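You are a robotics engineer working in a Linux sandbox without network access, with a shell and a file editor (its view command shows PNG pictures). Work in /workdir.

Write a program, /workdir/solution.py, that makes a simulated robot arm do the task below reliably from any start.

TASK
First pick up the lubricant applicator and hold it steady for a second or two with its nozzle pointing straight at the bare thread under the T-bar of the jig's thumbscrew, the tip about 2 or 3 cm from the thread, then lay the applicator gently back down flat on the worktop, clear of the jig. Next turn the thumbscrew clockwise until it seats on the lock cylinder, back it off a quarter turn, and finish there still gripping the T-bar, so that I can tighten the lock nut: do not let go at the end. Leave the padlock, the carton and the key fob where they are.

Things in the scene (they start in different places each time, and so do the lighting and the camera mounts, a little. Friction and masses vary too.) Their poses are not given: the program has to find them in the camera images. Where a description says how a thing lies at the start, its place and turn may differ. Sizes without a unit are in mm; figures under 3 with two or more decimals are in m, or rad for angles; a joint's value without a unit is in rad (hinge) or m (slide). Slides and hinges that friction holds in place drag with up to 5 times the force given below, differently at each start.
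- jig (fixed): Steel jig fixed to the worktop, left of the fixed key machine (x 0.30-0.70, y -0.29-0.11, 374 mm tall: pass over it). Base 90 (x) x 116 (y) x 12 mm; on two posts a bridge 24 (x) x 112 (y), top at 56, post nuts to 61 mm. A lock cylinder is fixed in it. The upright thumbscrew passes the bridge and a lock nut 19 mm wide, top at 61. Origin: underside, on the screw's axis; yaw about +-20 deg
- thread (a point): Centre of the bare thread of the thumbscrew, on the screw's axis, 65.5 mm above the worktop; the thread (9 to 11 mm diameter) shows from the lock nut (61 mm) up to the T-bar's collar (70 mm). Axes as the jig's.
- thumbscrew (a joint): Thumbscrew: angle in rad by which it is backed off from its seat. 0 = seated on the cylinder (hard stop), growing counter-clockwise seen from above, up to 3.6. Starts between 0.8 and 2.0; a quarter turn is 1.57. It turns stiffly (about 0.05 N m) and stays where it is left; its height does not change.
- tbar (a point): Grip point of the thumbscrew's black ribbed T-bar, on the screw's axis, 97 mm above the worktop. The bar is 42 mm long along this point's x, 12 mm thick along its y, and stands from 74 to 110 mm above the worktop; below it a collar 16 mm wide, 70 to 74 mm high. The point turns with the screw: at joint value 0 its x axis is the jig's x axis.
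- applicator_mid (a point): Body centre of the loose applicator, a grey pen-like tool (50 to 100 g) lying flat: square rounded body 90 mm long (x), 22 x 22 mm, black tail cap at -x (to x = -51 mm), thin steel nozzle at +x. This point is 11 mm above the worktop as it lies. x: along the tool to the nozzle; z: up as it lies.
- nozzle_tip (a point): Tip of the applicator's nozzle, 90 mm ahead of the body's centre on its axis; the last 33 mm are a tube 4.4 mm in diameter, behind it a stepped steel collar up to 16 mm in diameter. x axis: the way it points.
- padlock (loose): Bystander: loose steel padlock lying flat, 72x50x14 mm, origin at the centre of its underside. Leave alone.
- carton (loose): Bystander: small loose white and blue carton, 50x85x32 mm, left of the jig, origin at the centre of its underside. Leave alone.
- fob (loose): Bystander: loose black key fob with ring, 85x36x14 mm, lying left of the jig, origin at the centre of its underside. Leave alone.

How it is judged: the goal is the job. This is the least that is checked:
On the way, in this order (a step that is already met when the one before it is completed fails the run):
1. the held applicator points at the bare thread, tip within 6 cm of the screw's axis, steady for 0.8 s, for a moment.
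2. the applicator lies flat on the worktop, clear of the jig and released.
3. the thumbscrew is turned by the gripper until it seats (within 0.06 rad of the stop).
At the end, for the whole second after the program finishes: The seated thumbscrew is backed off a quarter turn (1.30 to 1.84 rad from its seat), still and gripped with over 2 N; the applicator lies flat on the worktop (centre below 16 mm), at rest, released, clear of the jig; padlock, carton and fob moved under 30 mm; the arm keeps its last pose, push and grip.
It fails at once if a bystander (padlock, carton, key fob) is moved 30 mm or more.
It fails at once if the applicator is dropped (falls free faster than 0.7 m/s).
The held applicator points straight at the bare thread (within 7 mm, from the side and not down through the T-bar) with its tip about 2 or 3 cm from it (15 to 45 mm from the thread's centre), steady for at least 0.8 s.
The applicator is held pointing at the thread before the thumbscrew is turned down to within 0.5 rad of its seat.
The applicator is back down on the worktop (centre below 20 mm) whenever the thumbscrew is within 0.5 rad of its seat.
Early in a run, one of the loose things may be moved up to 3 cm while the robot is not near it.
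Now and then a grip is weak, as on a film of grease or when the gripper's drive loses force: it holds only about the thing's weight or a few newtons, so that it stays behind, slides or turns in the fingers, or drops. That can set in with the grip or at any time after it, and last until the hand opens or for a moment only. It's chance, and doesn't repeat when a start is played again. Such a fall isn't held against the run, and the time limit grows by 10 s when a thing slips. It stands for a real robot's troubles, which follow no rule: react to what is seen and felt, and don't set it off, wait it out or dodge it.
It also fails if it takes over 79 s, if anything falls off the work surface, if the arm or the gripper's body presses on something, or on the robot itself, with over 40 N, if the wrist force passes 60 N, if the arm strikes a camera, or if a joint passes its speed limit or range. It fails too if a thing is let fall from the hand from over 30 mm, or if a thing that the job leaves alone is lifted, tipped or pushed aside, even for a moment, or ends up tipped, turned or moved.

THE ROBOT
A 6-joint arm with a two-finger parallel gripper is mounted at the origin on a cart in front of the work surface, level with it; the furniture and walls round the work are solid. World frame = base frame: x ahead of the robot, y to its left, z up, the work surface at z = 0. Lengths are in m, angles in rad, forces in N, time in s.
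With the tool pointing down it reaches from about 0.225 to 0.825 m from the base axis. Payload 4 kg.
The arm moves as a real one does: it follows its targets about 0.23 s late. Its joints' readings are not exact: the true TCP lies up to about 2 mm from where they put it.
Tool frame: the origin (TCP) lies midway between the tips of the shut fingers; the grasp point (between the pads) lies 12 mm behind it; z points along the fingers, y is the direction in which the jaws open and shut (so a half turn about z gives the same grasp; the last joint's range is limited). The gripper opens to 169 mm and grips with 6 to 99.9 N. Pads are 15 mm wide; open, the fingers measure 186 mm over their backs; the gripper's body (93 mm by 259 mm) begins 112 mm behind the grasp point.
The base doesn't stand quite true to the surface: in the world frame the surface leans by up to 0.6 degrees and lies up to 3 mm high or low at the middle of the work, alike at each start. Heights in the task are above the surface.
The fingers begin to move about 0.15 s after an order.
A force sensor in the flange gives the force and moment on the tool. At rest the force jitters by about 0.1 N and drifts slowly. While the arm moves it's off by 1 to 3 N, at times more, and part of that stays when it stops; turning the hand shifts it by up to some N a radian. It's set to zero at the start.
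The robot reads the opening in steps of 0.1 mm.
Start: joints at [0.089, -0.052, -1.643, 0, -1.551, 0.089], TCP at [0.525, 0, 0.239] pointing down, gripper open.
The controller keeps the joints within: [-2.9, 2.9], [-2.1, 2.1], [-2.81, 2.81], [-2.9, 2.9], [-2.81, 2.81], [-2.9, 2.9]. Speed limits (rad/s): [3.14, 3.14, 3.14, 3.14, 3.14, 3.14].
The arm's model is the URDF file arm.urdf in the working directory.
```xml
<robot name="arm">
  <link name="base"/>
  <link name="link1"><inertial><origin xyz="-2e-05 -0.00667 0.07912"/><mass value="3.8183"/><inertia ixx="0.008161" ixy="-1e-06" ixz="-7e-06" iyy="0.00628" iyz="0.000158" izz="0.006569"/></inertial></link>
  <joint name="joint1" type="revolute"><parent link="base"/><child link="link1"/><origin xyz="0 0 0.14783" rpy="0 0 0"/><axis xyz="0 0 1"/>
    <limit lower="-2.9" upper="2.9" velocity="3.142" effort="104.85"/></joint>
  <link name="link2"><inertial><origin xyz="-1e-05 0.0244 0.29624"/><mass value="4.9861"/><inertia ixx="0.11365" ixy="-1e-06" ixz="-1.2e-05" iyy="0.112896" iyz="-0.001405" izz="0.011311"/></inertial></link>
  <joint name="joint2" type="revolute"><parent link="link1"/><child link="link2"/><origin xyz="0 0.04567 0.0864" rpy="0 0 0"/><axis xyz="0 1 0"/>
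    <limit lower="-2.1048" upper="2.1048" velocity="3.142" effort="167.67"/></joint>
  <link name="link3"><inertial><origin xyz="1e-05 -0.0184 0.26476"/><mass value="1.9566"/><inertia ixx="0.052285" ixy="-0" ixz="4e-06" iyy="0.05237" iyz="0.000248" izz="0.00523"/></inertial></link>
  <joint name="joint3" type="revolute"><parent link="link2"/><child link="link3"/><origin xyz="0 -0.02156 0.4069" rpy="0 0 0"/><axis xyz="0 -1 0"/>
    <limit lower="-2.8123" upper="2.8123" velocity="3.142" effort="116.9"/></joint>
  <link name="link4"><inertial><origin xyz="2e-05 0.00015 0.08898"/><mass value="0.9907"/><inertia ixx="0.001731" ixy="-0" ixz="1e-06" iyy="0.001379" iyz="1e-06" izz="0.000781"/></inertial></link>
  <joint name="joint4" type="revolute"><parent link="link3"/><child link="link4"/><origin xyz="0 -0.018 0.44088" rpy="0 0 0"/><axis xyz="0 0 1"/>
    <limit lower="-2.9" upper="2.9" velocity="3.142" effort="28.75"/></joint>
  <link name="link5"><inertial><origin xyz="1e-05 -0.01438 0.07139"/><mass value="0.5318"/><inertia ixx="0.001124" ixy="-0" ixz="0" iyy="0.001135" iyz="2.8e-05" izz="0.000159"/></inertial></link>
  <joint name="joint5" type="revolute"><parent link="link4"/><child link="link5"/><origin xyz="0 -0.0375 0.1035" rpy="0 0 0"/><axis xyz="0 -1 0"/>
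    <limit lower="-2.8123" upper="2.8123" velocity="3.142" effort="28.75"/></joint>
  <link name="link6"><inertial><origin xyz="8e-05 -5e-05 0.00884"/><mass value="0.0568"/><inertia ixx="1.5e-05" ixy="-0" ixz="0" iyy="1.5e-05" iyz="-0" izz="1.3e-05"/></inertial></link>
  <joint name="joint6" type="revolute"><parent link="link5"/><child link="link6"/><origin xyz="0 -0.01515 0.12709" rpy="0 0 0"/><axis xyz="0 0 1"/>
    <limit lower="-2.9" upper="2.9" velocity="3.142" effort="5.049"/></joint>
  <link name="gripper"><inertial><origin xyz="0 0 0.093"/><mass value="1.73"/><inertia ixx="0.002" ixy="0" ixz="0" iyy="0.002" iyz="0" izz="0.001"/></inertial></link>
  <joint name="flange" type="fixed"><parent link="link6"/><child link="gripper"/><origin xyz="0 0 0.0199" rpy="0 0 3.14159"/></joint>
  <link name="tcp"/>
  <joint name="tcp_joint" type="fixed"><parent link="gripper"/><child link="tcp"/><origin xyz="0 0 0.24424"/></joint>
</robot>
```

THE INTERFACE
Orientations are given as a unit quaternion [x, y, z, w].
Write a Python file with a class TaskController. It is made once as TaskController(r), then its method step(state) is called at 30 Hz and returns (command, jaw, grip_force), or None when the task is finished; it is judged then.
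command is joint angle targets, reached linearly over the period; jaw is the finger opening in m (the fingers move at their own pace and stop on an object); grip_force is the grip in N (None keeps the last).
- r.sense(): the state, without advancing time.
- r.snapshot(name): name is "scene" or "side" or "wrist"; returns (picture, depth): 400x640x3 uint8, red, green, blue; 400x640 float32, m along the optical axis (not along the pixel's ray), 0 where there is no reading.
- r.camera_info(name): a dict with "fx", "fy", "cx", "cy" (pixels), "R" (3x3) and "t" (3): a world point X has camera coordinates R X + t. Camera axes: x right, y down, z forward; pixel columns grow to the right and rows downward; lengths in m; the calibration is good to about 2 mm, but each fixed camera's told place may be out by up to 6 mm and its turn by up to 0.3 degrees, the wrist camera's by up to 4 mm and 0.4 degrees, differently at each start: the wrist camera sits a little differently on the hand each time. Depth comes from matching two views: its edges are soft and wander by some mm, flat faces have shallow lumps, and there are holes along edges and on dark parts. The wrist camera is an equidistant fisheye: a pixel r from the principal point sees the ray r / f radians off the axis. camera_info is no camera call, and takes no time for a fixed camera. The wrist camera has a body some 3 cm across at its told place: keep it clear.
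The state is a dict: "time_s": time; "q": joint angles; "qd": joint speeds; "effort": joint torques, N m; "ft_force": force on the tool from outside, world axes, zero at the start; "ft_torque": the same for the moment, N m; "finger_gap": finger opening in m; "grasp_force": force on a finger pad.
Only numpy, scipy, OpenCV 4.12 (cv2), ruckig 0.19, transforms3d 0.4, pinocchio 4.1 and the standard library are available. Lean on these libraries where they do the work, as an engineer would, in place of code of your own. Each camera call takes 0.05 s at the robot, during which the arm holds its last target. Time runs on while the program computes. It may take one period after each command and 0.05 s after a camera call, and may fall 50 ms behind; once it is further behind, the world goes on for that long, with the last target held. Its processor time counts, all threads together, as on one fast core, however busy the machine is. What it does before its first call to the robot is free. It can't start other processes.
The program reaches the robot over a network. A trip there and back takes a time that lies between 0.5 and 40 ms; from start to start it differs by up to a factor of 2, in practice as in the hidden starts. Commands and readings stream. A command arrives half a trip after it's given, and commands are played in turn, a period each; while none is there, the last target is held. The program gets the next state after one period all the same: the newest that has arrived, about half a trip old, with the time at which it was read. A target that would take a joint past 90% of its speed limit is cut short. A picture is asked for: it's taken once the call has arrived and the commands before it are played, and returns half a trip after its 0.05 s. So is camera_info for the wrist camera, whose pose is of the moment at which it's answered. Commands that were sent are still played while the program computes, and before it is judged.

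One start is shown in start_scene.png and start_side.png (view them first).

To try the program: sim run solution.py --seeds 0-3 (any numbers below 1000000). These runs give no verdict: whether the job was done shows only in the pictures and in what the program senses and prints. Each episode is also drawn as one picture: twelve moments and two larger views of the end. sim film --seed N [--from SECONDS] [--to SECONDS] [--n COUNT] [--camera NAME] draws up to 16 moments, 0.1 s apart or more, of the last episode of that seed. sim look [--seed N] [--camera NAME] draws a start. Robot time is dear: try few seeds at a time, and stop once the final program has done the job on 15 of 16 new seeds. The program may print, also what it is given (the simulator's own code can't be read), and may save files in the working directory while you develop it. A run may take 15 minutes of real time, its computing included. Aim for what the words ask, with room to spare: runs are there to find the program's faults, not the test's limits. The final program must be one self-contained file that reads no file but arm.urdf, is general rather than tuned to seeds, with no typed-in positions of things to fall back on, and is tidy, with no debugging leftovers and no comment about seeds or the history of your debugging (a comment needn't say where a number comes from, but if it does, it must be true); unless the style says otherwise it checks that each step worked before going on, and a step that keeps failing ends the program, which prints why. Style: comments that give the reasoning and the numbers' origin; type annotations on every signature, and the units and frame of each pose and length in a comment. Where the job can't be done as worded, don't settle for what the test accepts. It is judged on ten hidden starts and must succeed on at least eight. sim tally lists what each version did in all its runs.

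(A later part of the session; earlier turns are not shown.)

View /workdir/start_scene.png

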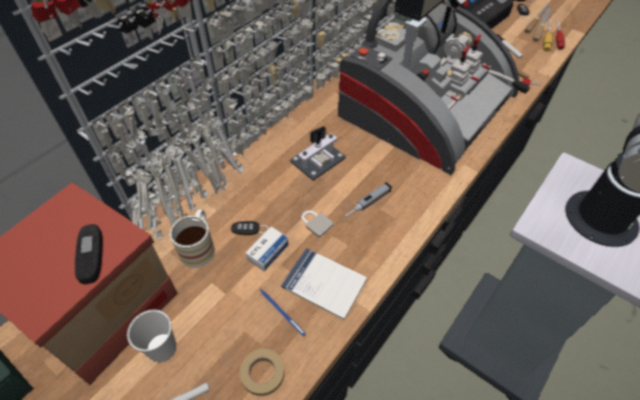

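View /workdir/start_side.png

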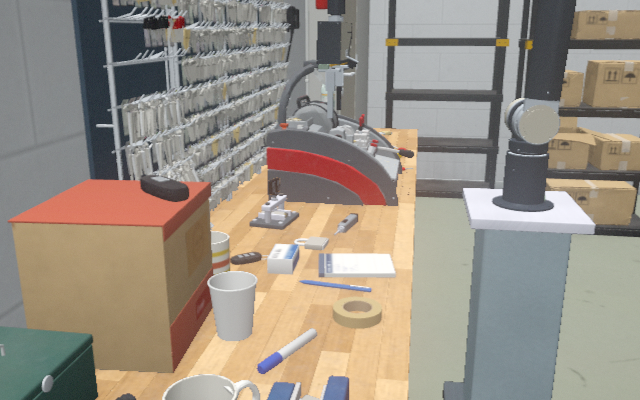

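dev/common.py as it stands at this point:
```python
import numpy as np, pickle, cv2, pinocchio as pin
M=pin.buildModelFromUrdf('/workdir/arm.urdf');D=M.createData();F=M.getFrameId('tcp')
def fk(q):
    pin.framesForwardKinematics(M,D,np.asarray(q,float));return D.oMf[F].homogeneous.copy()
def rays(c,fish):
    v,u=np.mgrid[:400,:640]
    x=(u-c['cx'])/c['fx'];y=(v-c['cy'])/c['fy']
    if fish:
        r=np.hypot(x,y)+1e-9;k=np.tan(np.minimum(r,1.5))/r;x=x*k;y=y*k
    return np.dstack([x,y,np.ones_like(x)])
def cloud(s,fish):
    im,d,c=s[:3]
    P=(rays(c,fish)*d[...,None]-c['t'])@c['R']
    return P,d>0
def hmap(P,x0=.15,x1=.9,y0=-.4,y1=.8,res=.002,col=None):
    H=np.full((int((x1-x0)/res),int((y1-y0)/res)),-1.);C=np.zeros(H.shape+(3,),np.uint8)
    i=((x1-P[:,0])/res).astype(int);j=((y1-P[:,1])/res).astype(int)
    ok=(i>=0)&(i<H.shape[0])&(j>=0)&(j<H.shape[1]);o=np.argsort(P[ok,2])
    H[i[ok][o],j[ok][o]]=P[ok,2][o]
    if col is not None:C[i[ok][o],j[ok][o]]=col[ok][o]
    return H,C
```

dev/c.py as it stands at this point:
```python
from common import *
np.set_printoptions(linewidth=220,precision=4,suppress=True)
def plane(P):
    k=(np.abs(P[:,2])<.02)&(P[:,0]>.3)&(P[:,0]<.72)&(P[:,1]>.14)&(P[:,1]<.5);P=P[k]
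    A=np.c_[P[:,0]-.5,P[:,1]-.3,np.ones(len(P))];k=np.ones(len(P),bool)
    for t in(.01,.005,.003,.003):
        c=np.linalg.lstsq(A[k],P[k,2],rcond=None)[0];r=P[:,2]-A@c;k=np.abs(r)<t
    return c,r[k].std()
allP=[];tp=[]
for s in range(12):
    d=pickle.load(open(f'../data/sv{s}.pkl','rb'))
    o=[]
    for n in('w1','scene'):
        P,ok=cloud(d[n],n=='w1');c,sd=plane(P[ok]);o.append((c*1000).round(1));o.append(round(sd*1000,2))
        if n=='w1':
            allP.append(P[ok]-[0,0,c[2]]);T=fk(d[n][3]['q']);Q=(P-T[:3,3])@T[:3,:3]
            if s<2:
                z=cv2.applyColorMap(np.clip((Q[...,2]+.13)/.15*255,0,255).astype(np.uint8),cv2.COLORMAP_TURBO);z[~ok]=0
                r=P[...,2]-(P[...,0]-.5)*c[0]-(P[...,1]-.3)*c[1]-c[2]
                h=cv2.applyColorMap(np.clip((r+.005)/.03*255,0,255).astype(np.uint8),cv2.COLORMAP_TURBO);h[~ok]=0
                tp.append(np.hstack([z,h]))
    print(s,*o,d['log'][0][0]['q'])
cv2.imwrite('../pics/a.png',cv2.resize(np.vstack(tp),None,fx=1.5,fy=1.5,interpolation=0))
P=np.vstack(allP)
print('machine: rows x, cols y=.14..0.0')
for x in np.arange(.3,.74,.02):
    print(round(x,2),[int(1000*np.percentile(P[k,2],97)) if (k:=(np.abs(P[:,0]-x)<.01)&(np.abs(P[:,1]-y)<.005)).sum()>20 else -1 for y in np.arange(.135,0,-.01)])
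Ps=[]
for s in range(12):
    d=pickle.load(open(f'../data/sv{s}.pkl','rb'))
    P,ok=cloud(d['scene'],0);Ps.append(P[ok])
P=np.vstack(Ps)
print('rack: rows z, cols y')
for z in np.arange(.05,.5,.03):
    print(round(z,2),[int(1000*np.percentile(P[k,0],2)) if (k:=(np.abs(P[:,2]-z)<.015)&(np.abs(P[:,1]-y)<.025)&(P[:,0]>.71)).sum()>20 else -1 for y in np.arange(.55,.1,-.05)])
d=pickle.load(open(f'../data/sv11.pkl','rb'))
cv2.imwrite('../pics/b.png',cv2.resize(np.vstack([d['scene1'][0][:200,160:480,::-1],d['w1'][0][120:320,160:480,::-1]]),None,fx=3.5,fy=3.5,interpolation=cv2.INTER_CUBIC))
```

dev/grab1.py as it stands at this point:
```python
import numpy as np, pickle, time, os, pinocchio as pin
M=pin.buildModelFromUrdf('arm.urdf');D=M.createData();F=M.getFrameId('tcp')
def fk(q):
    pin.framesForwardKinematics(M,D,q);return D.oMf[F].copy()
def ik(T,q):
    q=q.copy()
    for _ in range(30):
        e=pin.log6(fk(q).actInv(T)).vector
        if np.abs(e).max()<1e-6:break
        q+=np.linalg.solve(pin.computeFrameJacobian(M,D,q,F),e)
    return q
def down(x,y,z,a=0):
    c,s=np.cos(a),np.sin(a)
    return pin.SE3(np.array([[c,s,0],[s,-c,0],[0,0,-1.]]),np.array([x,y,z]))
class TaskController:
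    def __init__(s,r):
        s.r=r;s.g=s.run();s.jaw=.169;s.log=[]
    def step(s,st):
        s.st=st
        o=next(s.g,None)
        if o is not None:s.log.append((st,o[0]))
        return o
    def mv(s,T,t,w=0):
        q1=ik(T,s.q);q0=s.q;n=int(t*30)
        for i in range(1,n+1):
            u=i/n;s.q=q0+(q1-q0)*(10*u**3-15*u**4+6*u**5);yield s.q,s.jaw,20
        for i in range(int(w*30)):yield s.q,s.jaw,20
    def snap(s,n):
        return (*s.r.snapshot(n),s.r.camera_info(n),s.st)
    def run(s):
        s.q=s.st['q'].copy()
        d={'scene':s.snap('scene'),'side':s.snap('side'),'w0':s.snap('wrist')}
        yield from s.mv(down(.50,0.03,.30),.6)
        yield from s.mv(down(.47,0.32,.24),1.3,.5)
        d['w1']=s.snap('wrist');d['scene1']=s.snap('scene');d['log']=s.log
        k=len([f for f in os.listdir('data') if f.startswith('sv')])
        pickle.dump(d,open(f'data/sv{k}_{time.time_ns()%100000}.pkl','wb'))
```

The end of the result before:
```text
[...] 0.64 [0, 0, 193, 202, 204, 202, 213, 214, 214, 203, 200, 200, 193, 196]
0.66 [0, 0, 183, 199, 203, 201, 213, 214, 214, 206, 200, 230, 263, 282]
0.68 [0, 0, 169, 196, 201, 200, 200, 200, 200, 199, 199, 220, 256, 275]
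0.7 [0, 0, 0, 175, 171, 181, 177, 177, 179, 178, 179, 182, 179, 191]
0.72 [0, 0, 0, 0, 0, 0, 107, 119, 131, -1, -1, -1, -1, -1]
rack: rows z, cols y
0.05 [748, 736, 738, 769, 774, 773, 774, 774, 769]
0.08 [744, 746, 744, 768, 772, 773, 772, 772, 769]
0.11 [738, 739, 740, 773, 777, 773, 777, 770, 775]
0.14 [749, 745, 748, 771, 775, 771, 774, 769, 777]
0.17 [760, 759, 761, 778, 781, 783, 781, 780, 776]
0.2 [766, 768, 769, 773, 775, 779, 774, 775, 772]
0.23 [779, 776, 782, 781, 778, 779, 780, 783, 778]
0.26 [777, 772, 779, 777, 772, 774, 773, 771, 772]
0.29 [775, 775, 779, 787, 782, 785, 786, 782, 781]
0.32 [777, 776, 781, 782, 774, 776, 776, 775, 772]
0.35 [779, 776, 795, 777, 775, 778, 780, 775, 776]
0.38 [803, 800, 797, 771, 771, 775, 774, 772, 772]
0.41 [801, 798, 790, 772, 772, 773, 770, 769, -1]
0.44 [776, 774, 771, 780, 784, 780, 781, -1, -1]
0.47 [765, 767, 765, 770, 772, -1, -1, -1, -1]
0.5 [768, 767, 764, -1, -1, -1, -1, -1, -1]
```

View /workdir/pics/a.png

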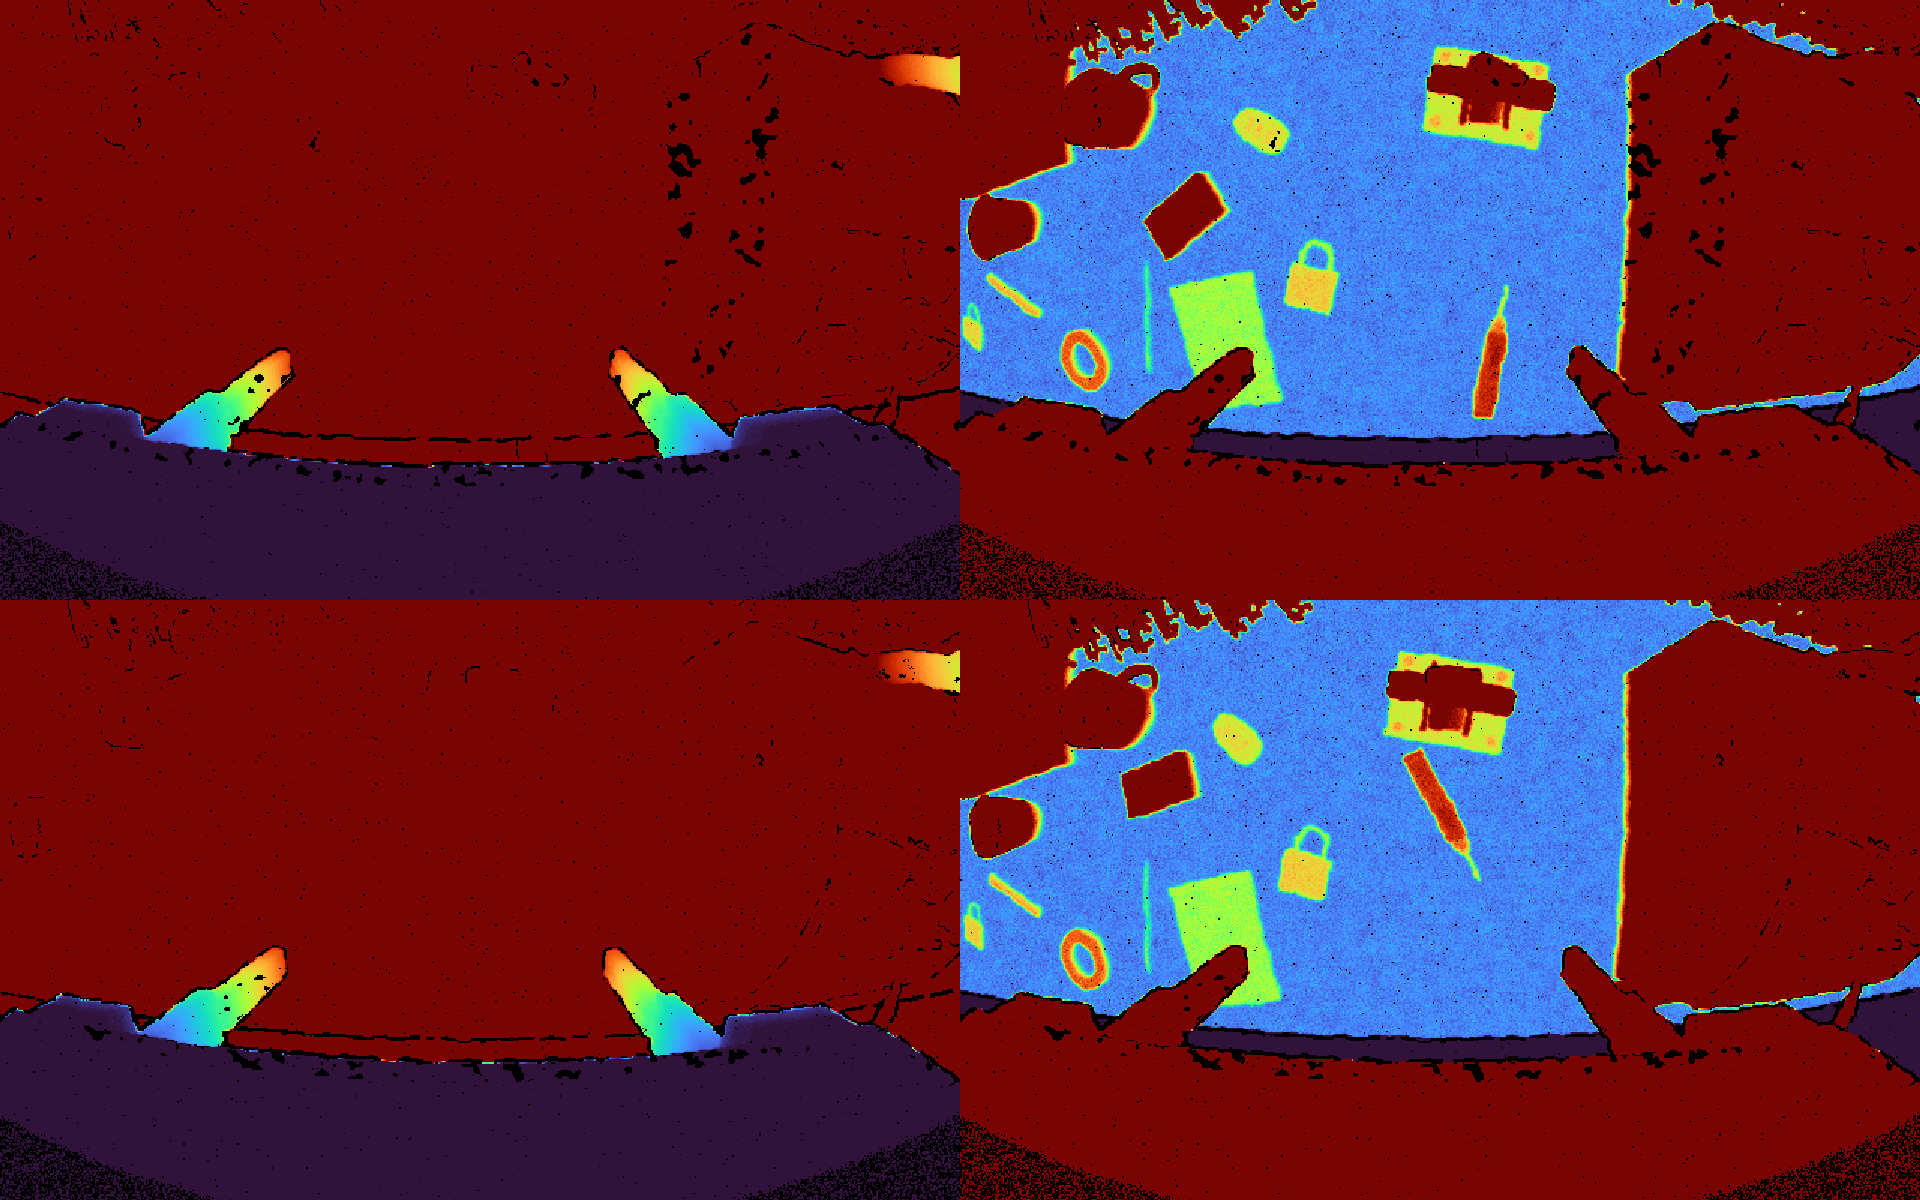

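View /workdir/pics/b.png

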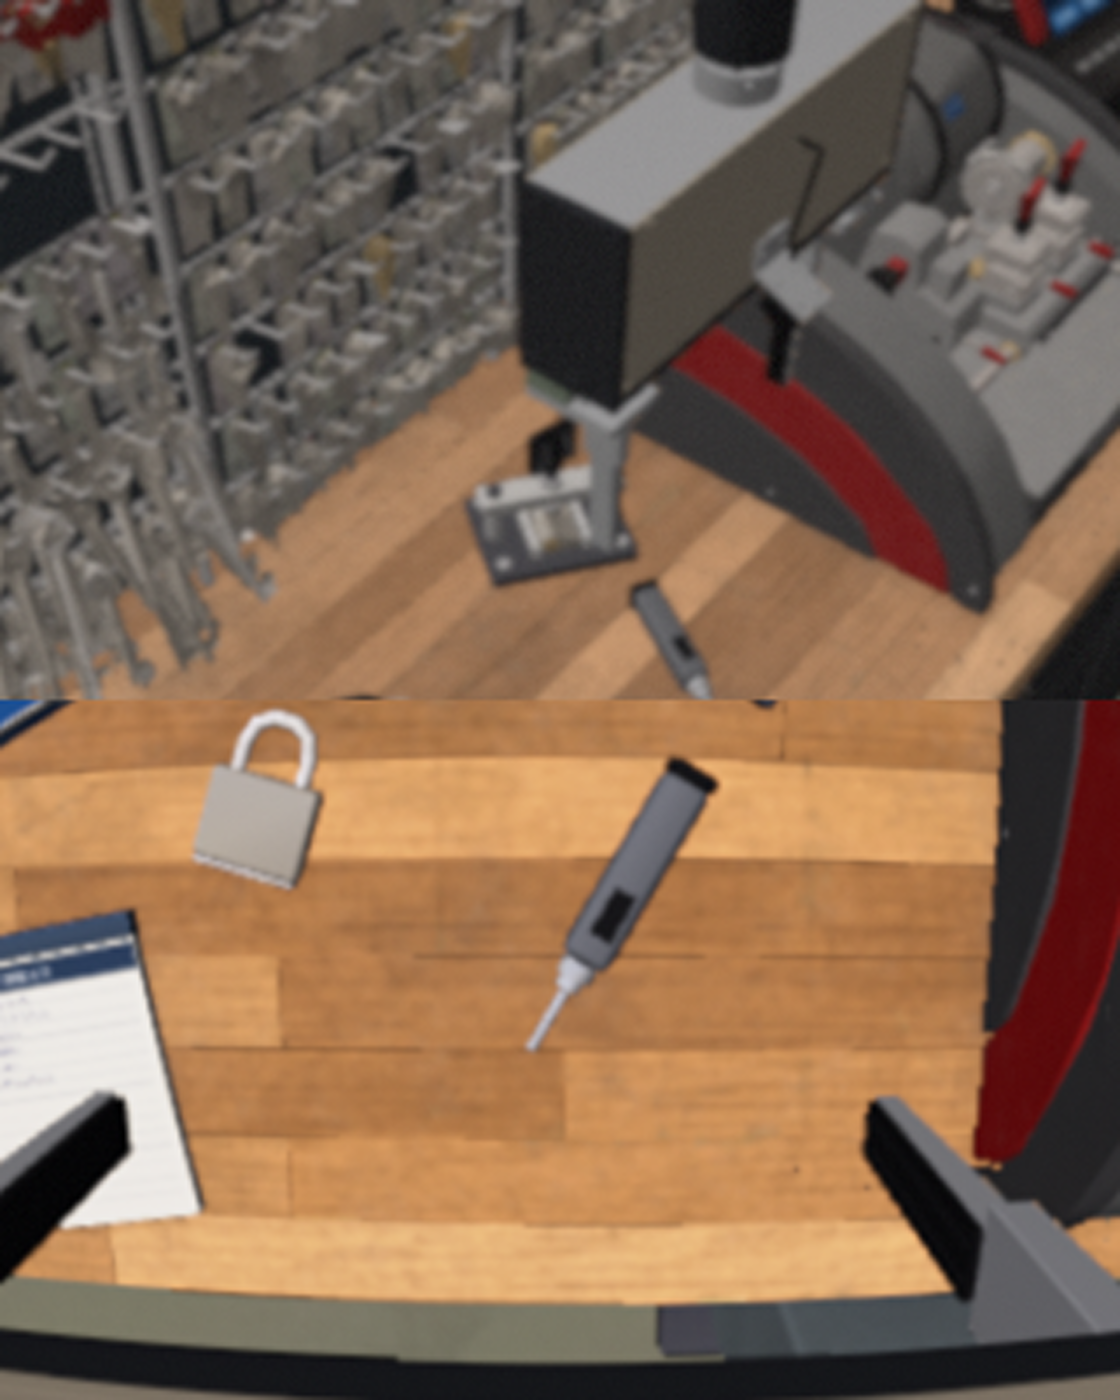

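```bash
cd /workdir/dev; cat > d.py <<'E'
from common import *
np.set_printoptions(linewidth=220,precision=1,suppress=True)
exec(open('c.py').read().split('allP=')[0].split('True)\n',1)[1])
im=np.zeros((700,1700,3),np.uint8)
for s in range(12):
    d=pickle.load(open(f'../data/sv{s}.pkl','rb'))
    P,ok=cloud(d['w1'],1);c,sd=plane(P[ok]);o=[c[2]*1e3,c[0]*1e3,c[1]*1e3]
    for n in('w1','w0'):
        P,ok=cloud(d[n],1);T=fk(d[n][3]['q']);Q=((P-T[:3,3])@T[:3,:3])[ok]*1000
        for sg in(1,-1):
            k=(np.abs(Q[:,0])<15)&(np.abs(Q[:,1]*sg-89)<12)&(Q[:,2]>-40)&(Q[:,2]<12)
            o.append(np.percentile(Q[k,2],98))
        k=(np.abs(Q[:,1])>70)&(np.abs(Q[:,1])<135)&(Q[:,2]>-170)&(Q[:,2]<12)&(np.abs(Q[:,0])<60)
        if s==0 and n=='w1':
            k=(Q[:,2]<12)&(np.abs(Q[:,1])<140)&(np.abs(Q[:,0])<60)&(Q[:,2]>-165)
            col=np.maximum(d[n][0][ok][k],60)
            im[((Q[k,2]+165)*3.9).astype(int),((Q[k,1]+140)*3.9).astype(int)]=col*1.5
            im[((Q[k,2]+165)*3.9).astype(int),((Q[k,0]+60)*3.9+1150).astype(int)]=col*1.5
            for z in range(-130,10,10):
                k=(np.abs(Q[:,2]-z)<3)&(np.abs(Q[:,1])<140)&(np.abs(Q[:,0])<60)
                if k.sum()>5:print(z,'x',np.percentile(Q[k,0],[1,99]),'y+',np.percentile(Q[k&(Q[:,1]>0),1],[1,99]),'y-',np.percentile(Q[k&(Q[:,1]<0),1],[1,99]))
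    print(s,np.array(o))
cv2.imwrite('../pics/a.png',im)
for s in range(12):
    d=pickle.load(open(f'../data/sv{s}.pkl','rb'))
    P,ok=cloud(d['scene'],0);P=P[ok];k=(P[:,0]>.71)&(P[:,2]>.21)&(P[:,2]<.36)&(P[:,1]>.15)&(P[:,1]<.45)
    print(np.percentile(P[k,0],[.5,2,10,25,50,75])*1000,end=' ')
    P,ok=cloud(d['w1'],1);P=P[ok];k=(P[:,0]>.72)&(P[:,2]>.03)&(P[:,1]>.15)&(P[:,1]<.38)
    print(np.percentile(P[k,0],[.5,2,10,50])*1000 if k.any() else '')
E
python3 d.py
```

View /workdir/pics/a.png

```text
-130 x [18.1 26.1] y+ [  3.5 127.3] y- [-125.2  -27.1]
-120 x [11.4 25.3] y+ [  6.8 136.8] y- [-131.4  -24.4]
-110 x [ 5.2 19.6] y+ [ 27.4 123.3] y- [-120.6   -8.1]
-100 x [-1. 13.] y+ [ 27.3 137.5] y- [-116.2  -59.3]
-90 x [-6.1 10.3] y+ [ 89.4 101.2] y- [-103.   -80.9]
-80 x [-12.2  10.3] y+ [ 89.4 122.9] y- [-99.  -83.9]
-70 x [-17.1   9.1] y+ [ 86.7 108.8] y- [-117.9  -80.9]
-60 x [-19.7   5.7] y+ [ 86.7 119.5] y- [-112.8  -81.1]
-50 x [-25.7   5.8] y+ [ 86.9 108.5] y- [-119.7  -81. ]
-40 x [-19.3   6. ] y+ [ 86.8 118.3] y- [-107.8  -75. ]
-30 x [-12.3   5.6] y+ [ 86.1 116.6] y- [-97.4 -80.9]
-20 x [-14.3   5.5] y+ [ 86.  108.6] y- [-101.4  -81.5]
-10 x [-28.6   5.5] y+ [ 86.4 107.2] y- [-110.6  -81.8]
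0 x [-30.3   4.9] y+ [88.1 99.8] y- [-111.1  -84.1]
0 [-0.6 -6.9 10.1 -2.   1.4  5.3  2.9]
1 [ 0.4 -7.4  6.1  2.9 -0.5  7.   4.5]
2 [-1.6 -5.5  1.8  1.5  2.8  1.5  2.8]
3 [-1.  -7.6  7.8  1.   5.4  3.3 -0.2]
4 [-4.5 -7.8  6.1  5.3  4.3  4.3  5.7]
5 [-4.8 -5.4  4.6  1.   7.2  3.3  3.5]
6 [ 2.  -7.9  6.9  3.9  6.   5.9  3.4]
7 [-0.7 -9.8  3.4  2.5  4.3  3.9  2.1]
8 [ 0.3 -6.8  1.3  0.3  3.7  0.2  1.2]
9 [-0.3 -1.4  3.5  1.7  3.8  3.6  1.1]
10 [-3.4 -5.8  8.   1.7  4.2  4.1  3.3]
11 [-3.7 -6.9 -1.   2.2  2.3  7.2  2.3]
[770.1 772.9 778.1 784.2 792.3 803.1] 
[776.5 779.5 785.4 791.1 798.7 809. ] 
[776.  779.2 784.6 790.3 798.1 808.6] 
[778.6 781.6 787.5 793.6 801.4 811.5] 
[771.5 774.6 780.2 786.4 794.1 804. ] 
[777.6 780.3 786.2 792.3 799.9 810.3] 
[783.  786.1 792.4 798.5 805.9 816.2] 
[772.  775.3 781.  786.9 795.  805.9] 
[778.6 782.3 787.7 793.6 801.2 811.9] 
[770.6 773.3 779.4 785.4 793.1 803. ] 
[773.6 776.5 782.8 788.9 796.6 807.6] 
[772.2 774.8 780.9 787.4 795.2 805.6]
```

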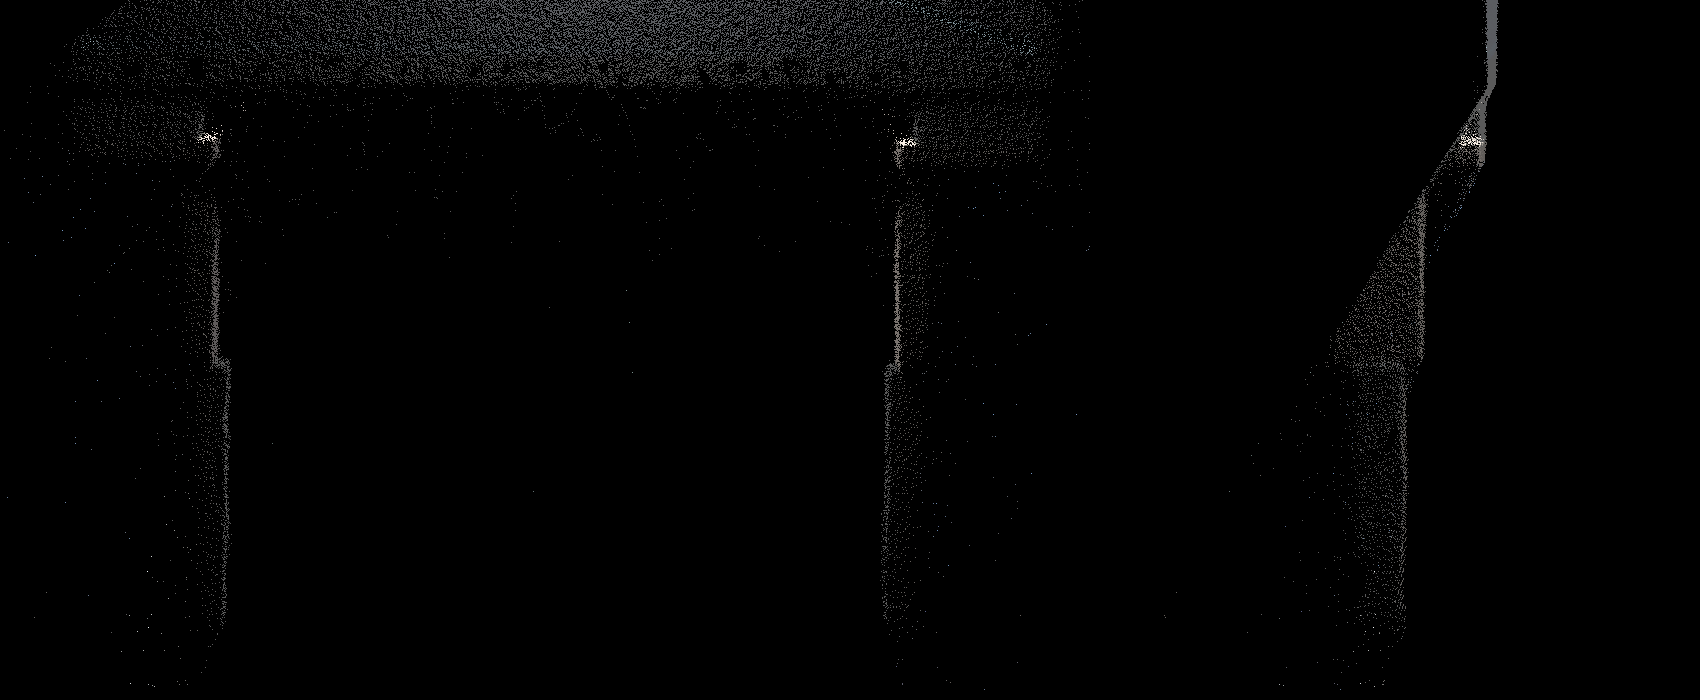

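```bash
cd /workdir; python3 - <<'E'
s=open('dev/grab1.py').read()
s=s[:s.index("        d={'scene'")]+'''        import sys;sys.path.insert(0,'dev')
        import common
        d={'w0':s.snap('wrist')}
        yield from s.mv(down(.50,0.03,.30),.6)
        yield from s.mv(down(.48,0.32,.24),1.2,.5)
        d['w1']=s.snap('wrist')
        P,ok=common.cloud(d['w1'],1);P=P[ok]
        k=(P[:,2]>.095)&(P[:,2]<.12)&(P[:,0]>.48)&(P[:,0]<.71)&(P[:,1]>.17)&(P[:,1]<.45)
        x,y=np.median(P[k,:2],0);print(x,y);x=min(x,.62)
        yield from s.mv(down(x,y,.15,np.pi/2),1.5,.6)
        d['a']=s.snap('wrist');d['a2']=s.snap('wrist')
        yield from s.mv(down(x,y,.15,0),1.2,.6)
        d['b']=s.snap('wrist')
        yield from s.mv(down(x,y,.15,-np.pi/2),1.2,.6)
        d['c']=s.snap('wrist');d['log']=s.log
        pickle.dump(d,open(f'data/tmp.pkl','wb'))
'''
s=s.replace("import sys;sys.path.insert(0,'dev')\n        import common\n        ","").replace("common.cloud","cloud")
c=open('dev/common.py').read()
s+=c[c.index('def rays'):c.index('def hmap')]
open('dev/grab2.py','w').write(s)
E
for s in 0 2 6 5; do sim run dev/grab2.py --seeds $s ; mv data/tmp.pkl data/cu$s.pkl; done
cd dev; cat > e.py <<'E'
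from common import *
rows=[]
for s,n in((0,'a'),(2,'b'),(6,'c')):
    d=pickle.load(open(f'../data/cu{s}.pkl','rb'))
    P,ok=cloud(d[n],1)
    h=cv2.applyColorMap(np.clip((P[...,2]+.005)/.125*255,0,255).astype(np.uint8),cv2.COLORMAP_TURBO);h[~ok]=0
    rows.append(np.hstack([d[n][0][110:320,170:440,::-1],h[110:320,170:440]]))
cv2.imwrite('../pics/a.png',cv2.resize(np.vstack(rows),None,fx=3,fy=3,interpolation=cv2.INTER_CUBIC))
E
python3 e.py
```

View /workdir/pics/a.png

```text
seed 0: ran (9.81 s)
  peaks (forces smoothed over 0.04 s; joint_speed as a share of its limit): {'wrist_N': 24.29, 'joint_speed': 0.72}
  printed:
    0.6545752536074334 0.2555496001076061
seed 0 drawn, picture: /workdir/pics/film_14_0.png
1 run
seed 2: ran (9.85 s)
  peaks (forces smoothed over 0.04 s; joint_speed as a share of its limit): {'wrist_N': 2.43, 'joint_speed': 0.72}
  printed:
    0.591437721958765 0.38105867019476375
seed 2 drawn, picture: /workdir/pics/film_15_2.png
1 run
seed 6: ran (9.83 s)
  peaks (forces smoothed over 0.04 s; joint_speed as a share of its limit): {'wrist_N': 2.43, 'joint_speed': 0.72}
  printed:
    0.5368969886766612 0.2615858756837733
seed 6 drawn, picture: /workdir/pics/film_16_6.png
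1 run
seed 5: ran (9.8 s)
  peaks (forces smoothed over 0.04 s; joint_speed as a share of its limit): {'wrist_N': 2.43, 'joint_speed': 0.72}
  printed:
    0.6068577893779225 0.33258584068817887
seed 5 drawn, picture: /workdir/pics/film_17_5.png
1 run
```

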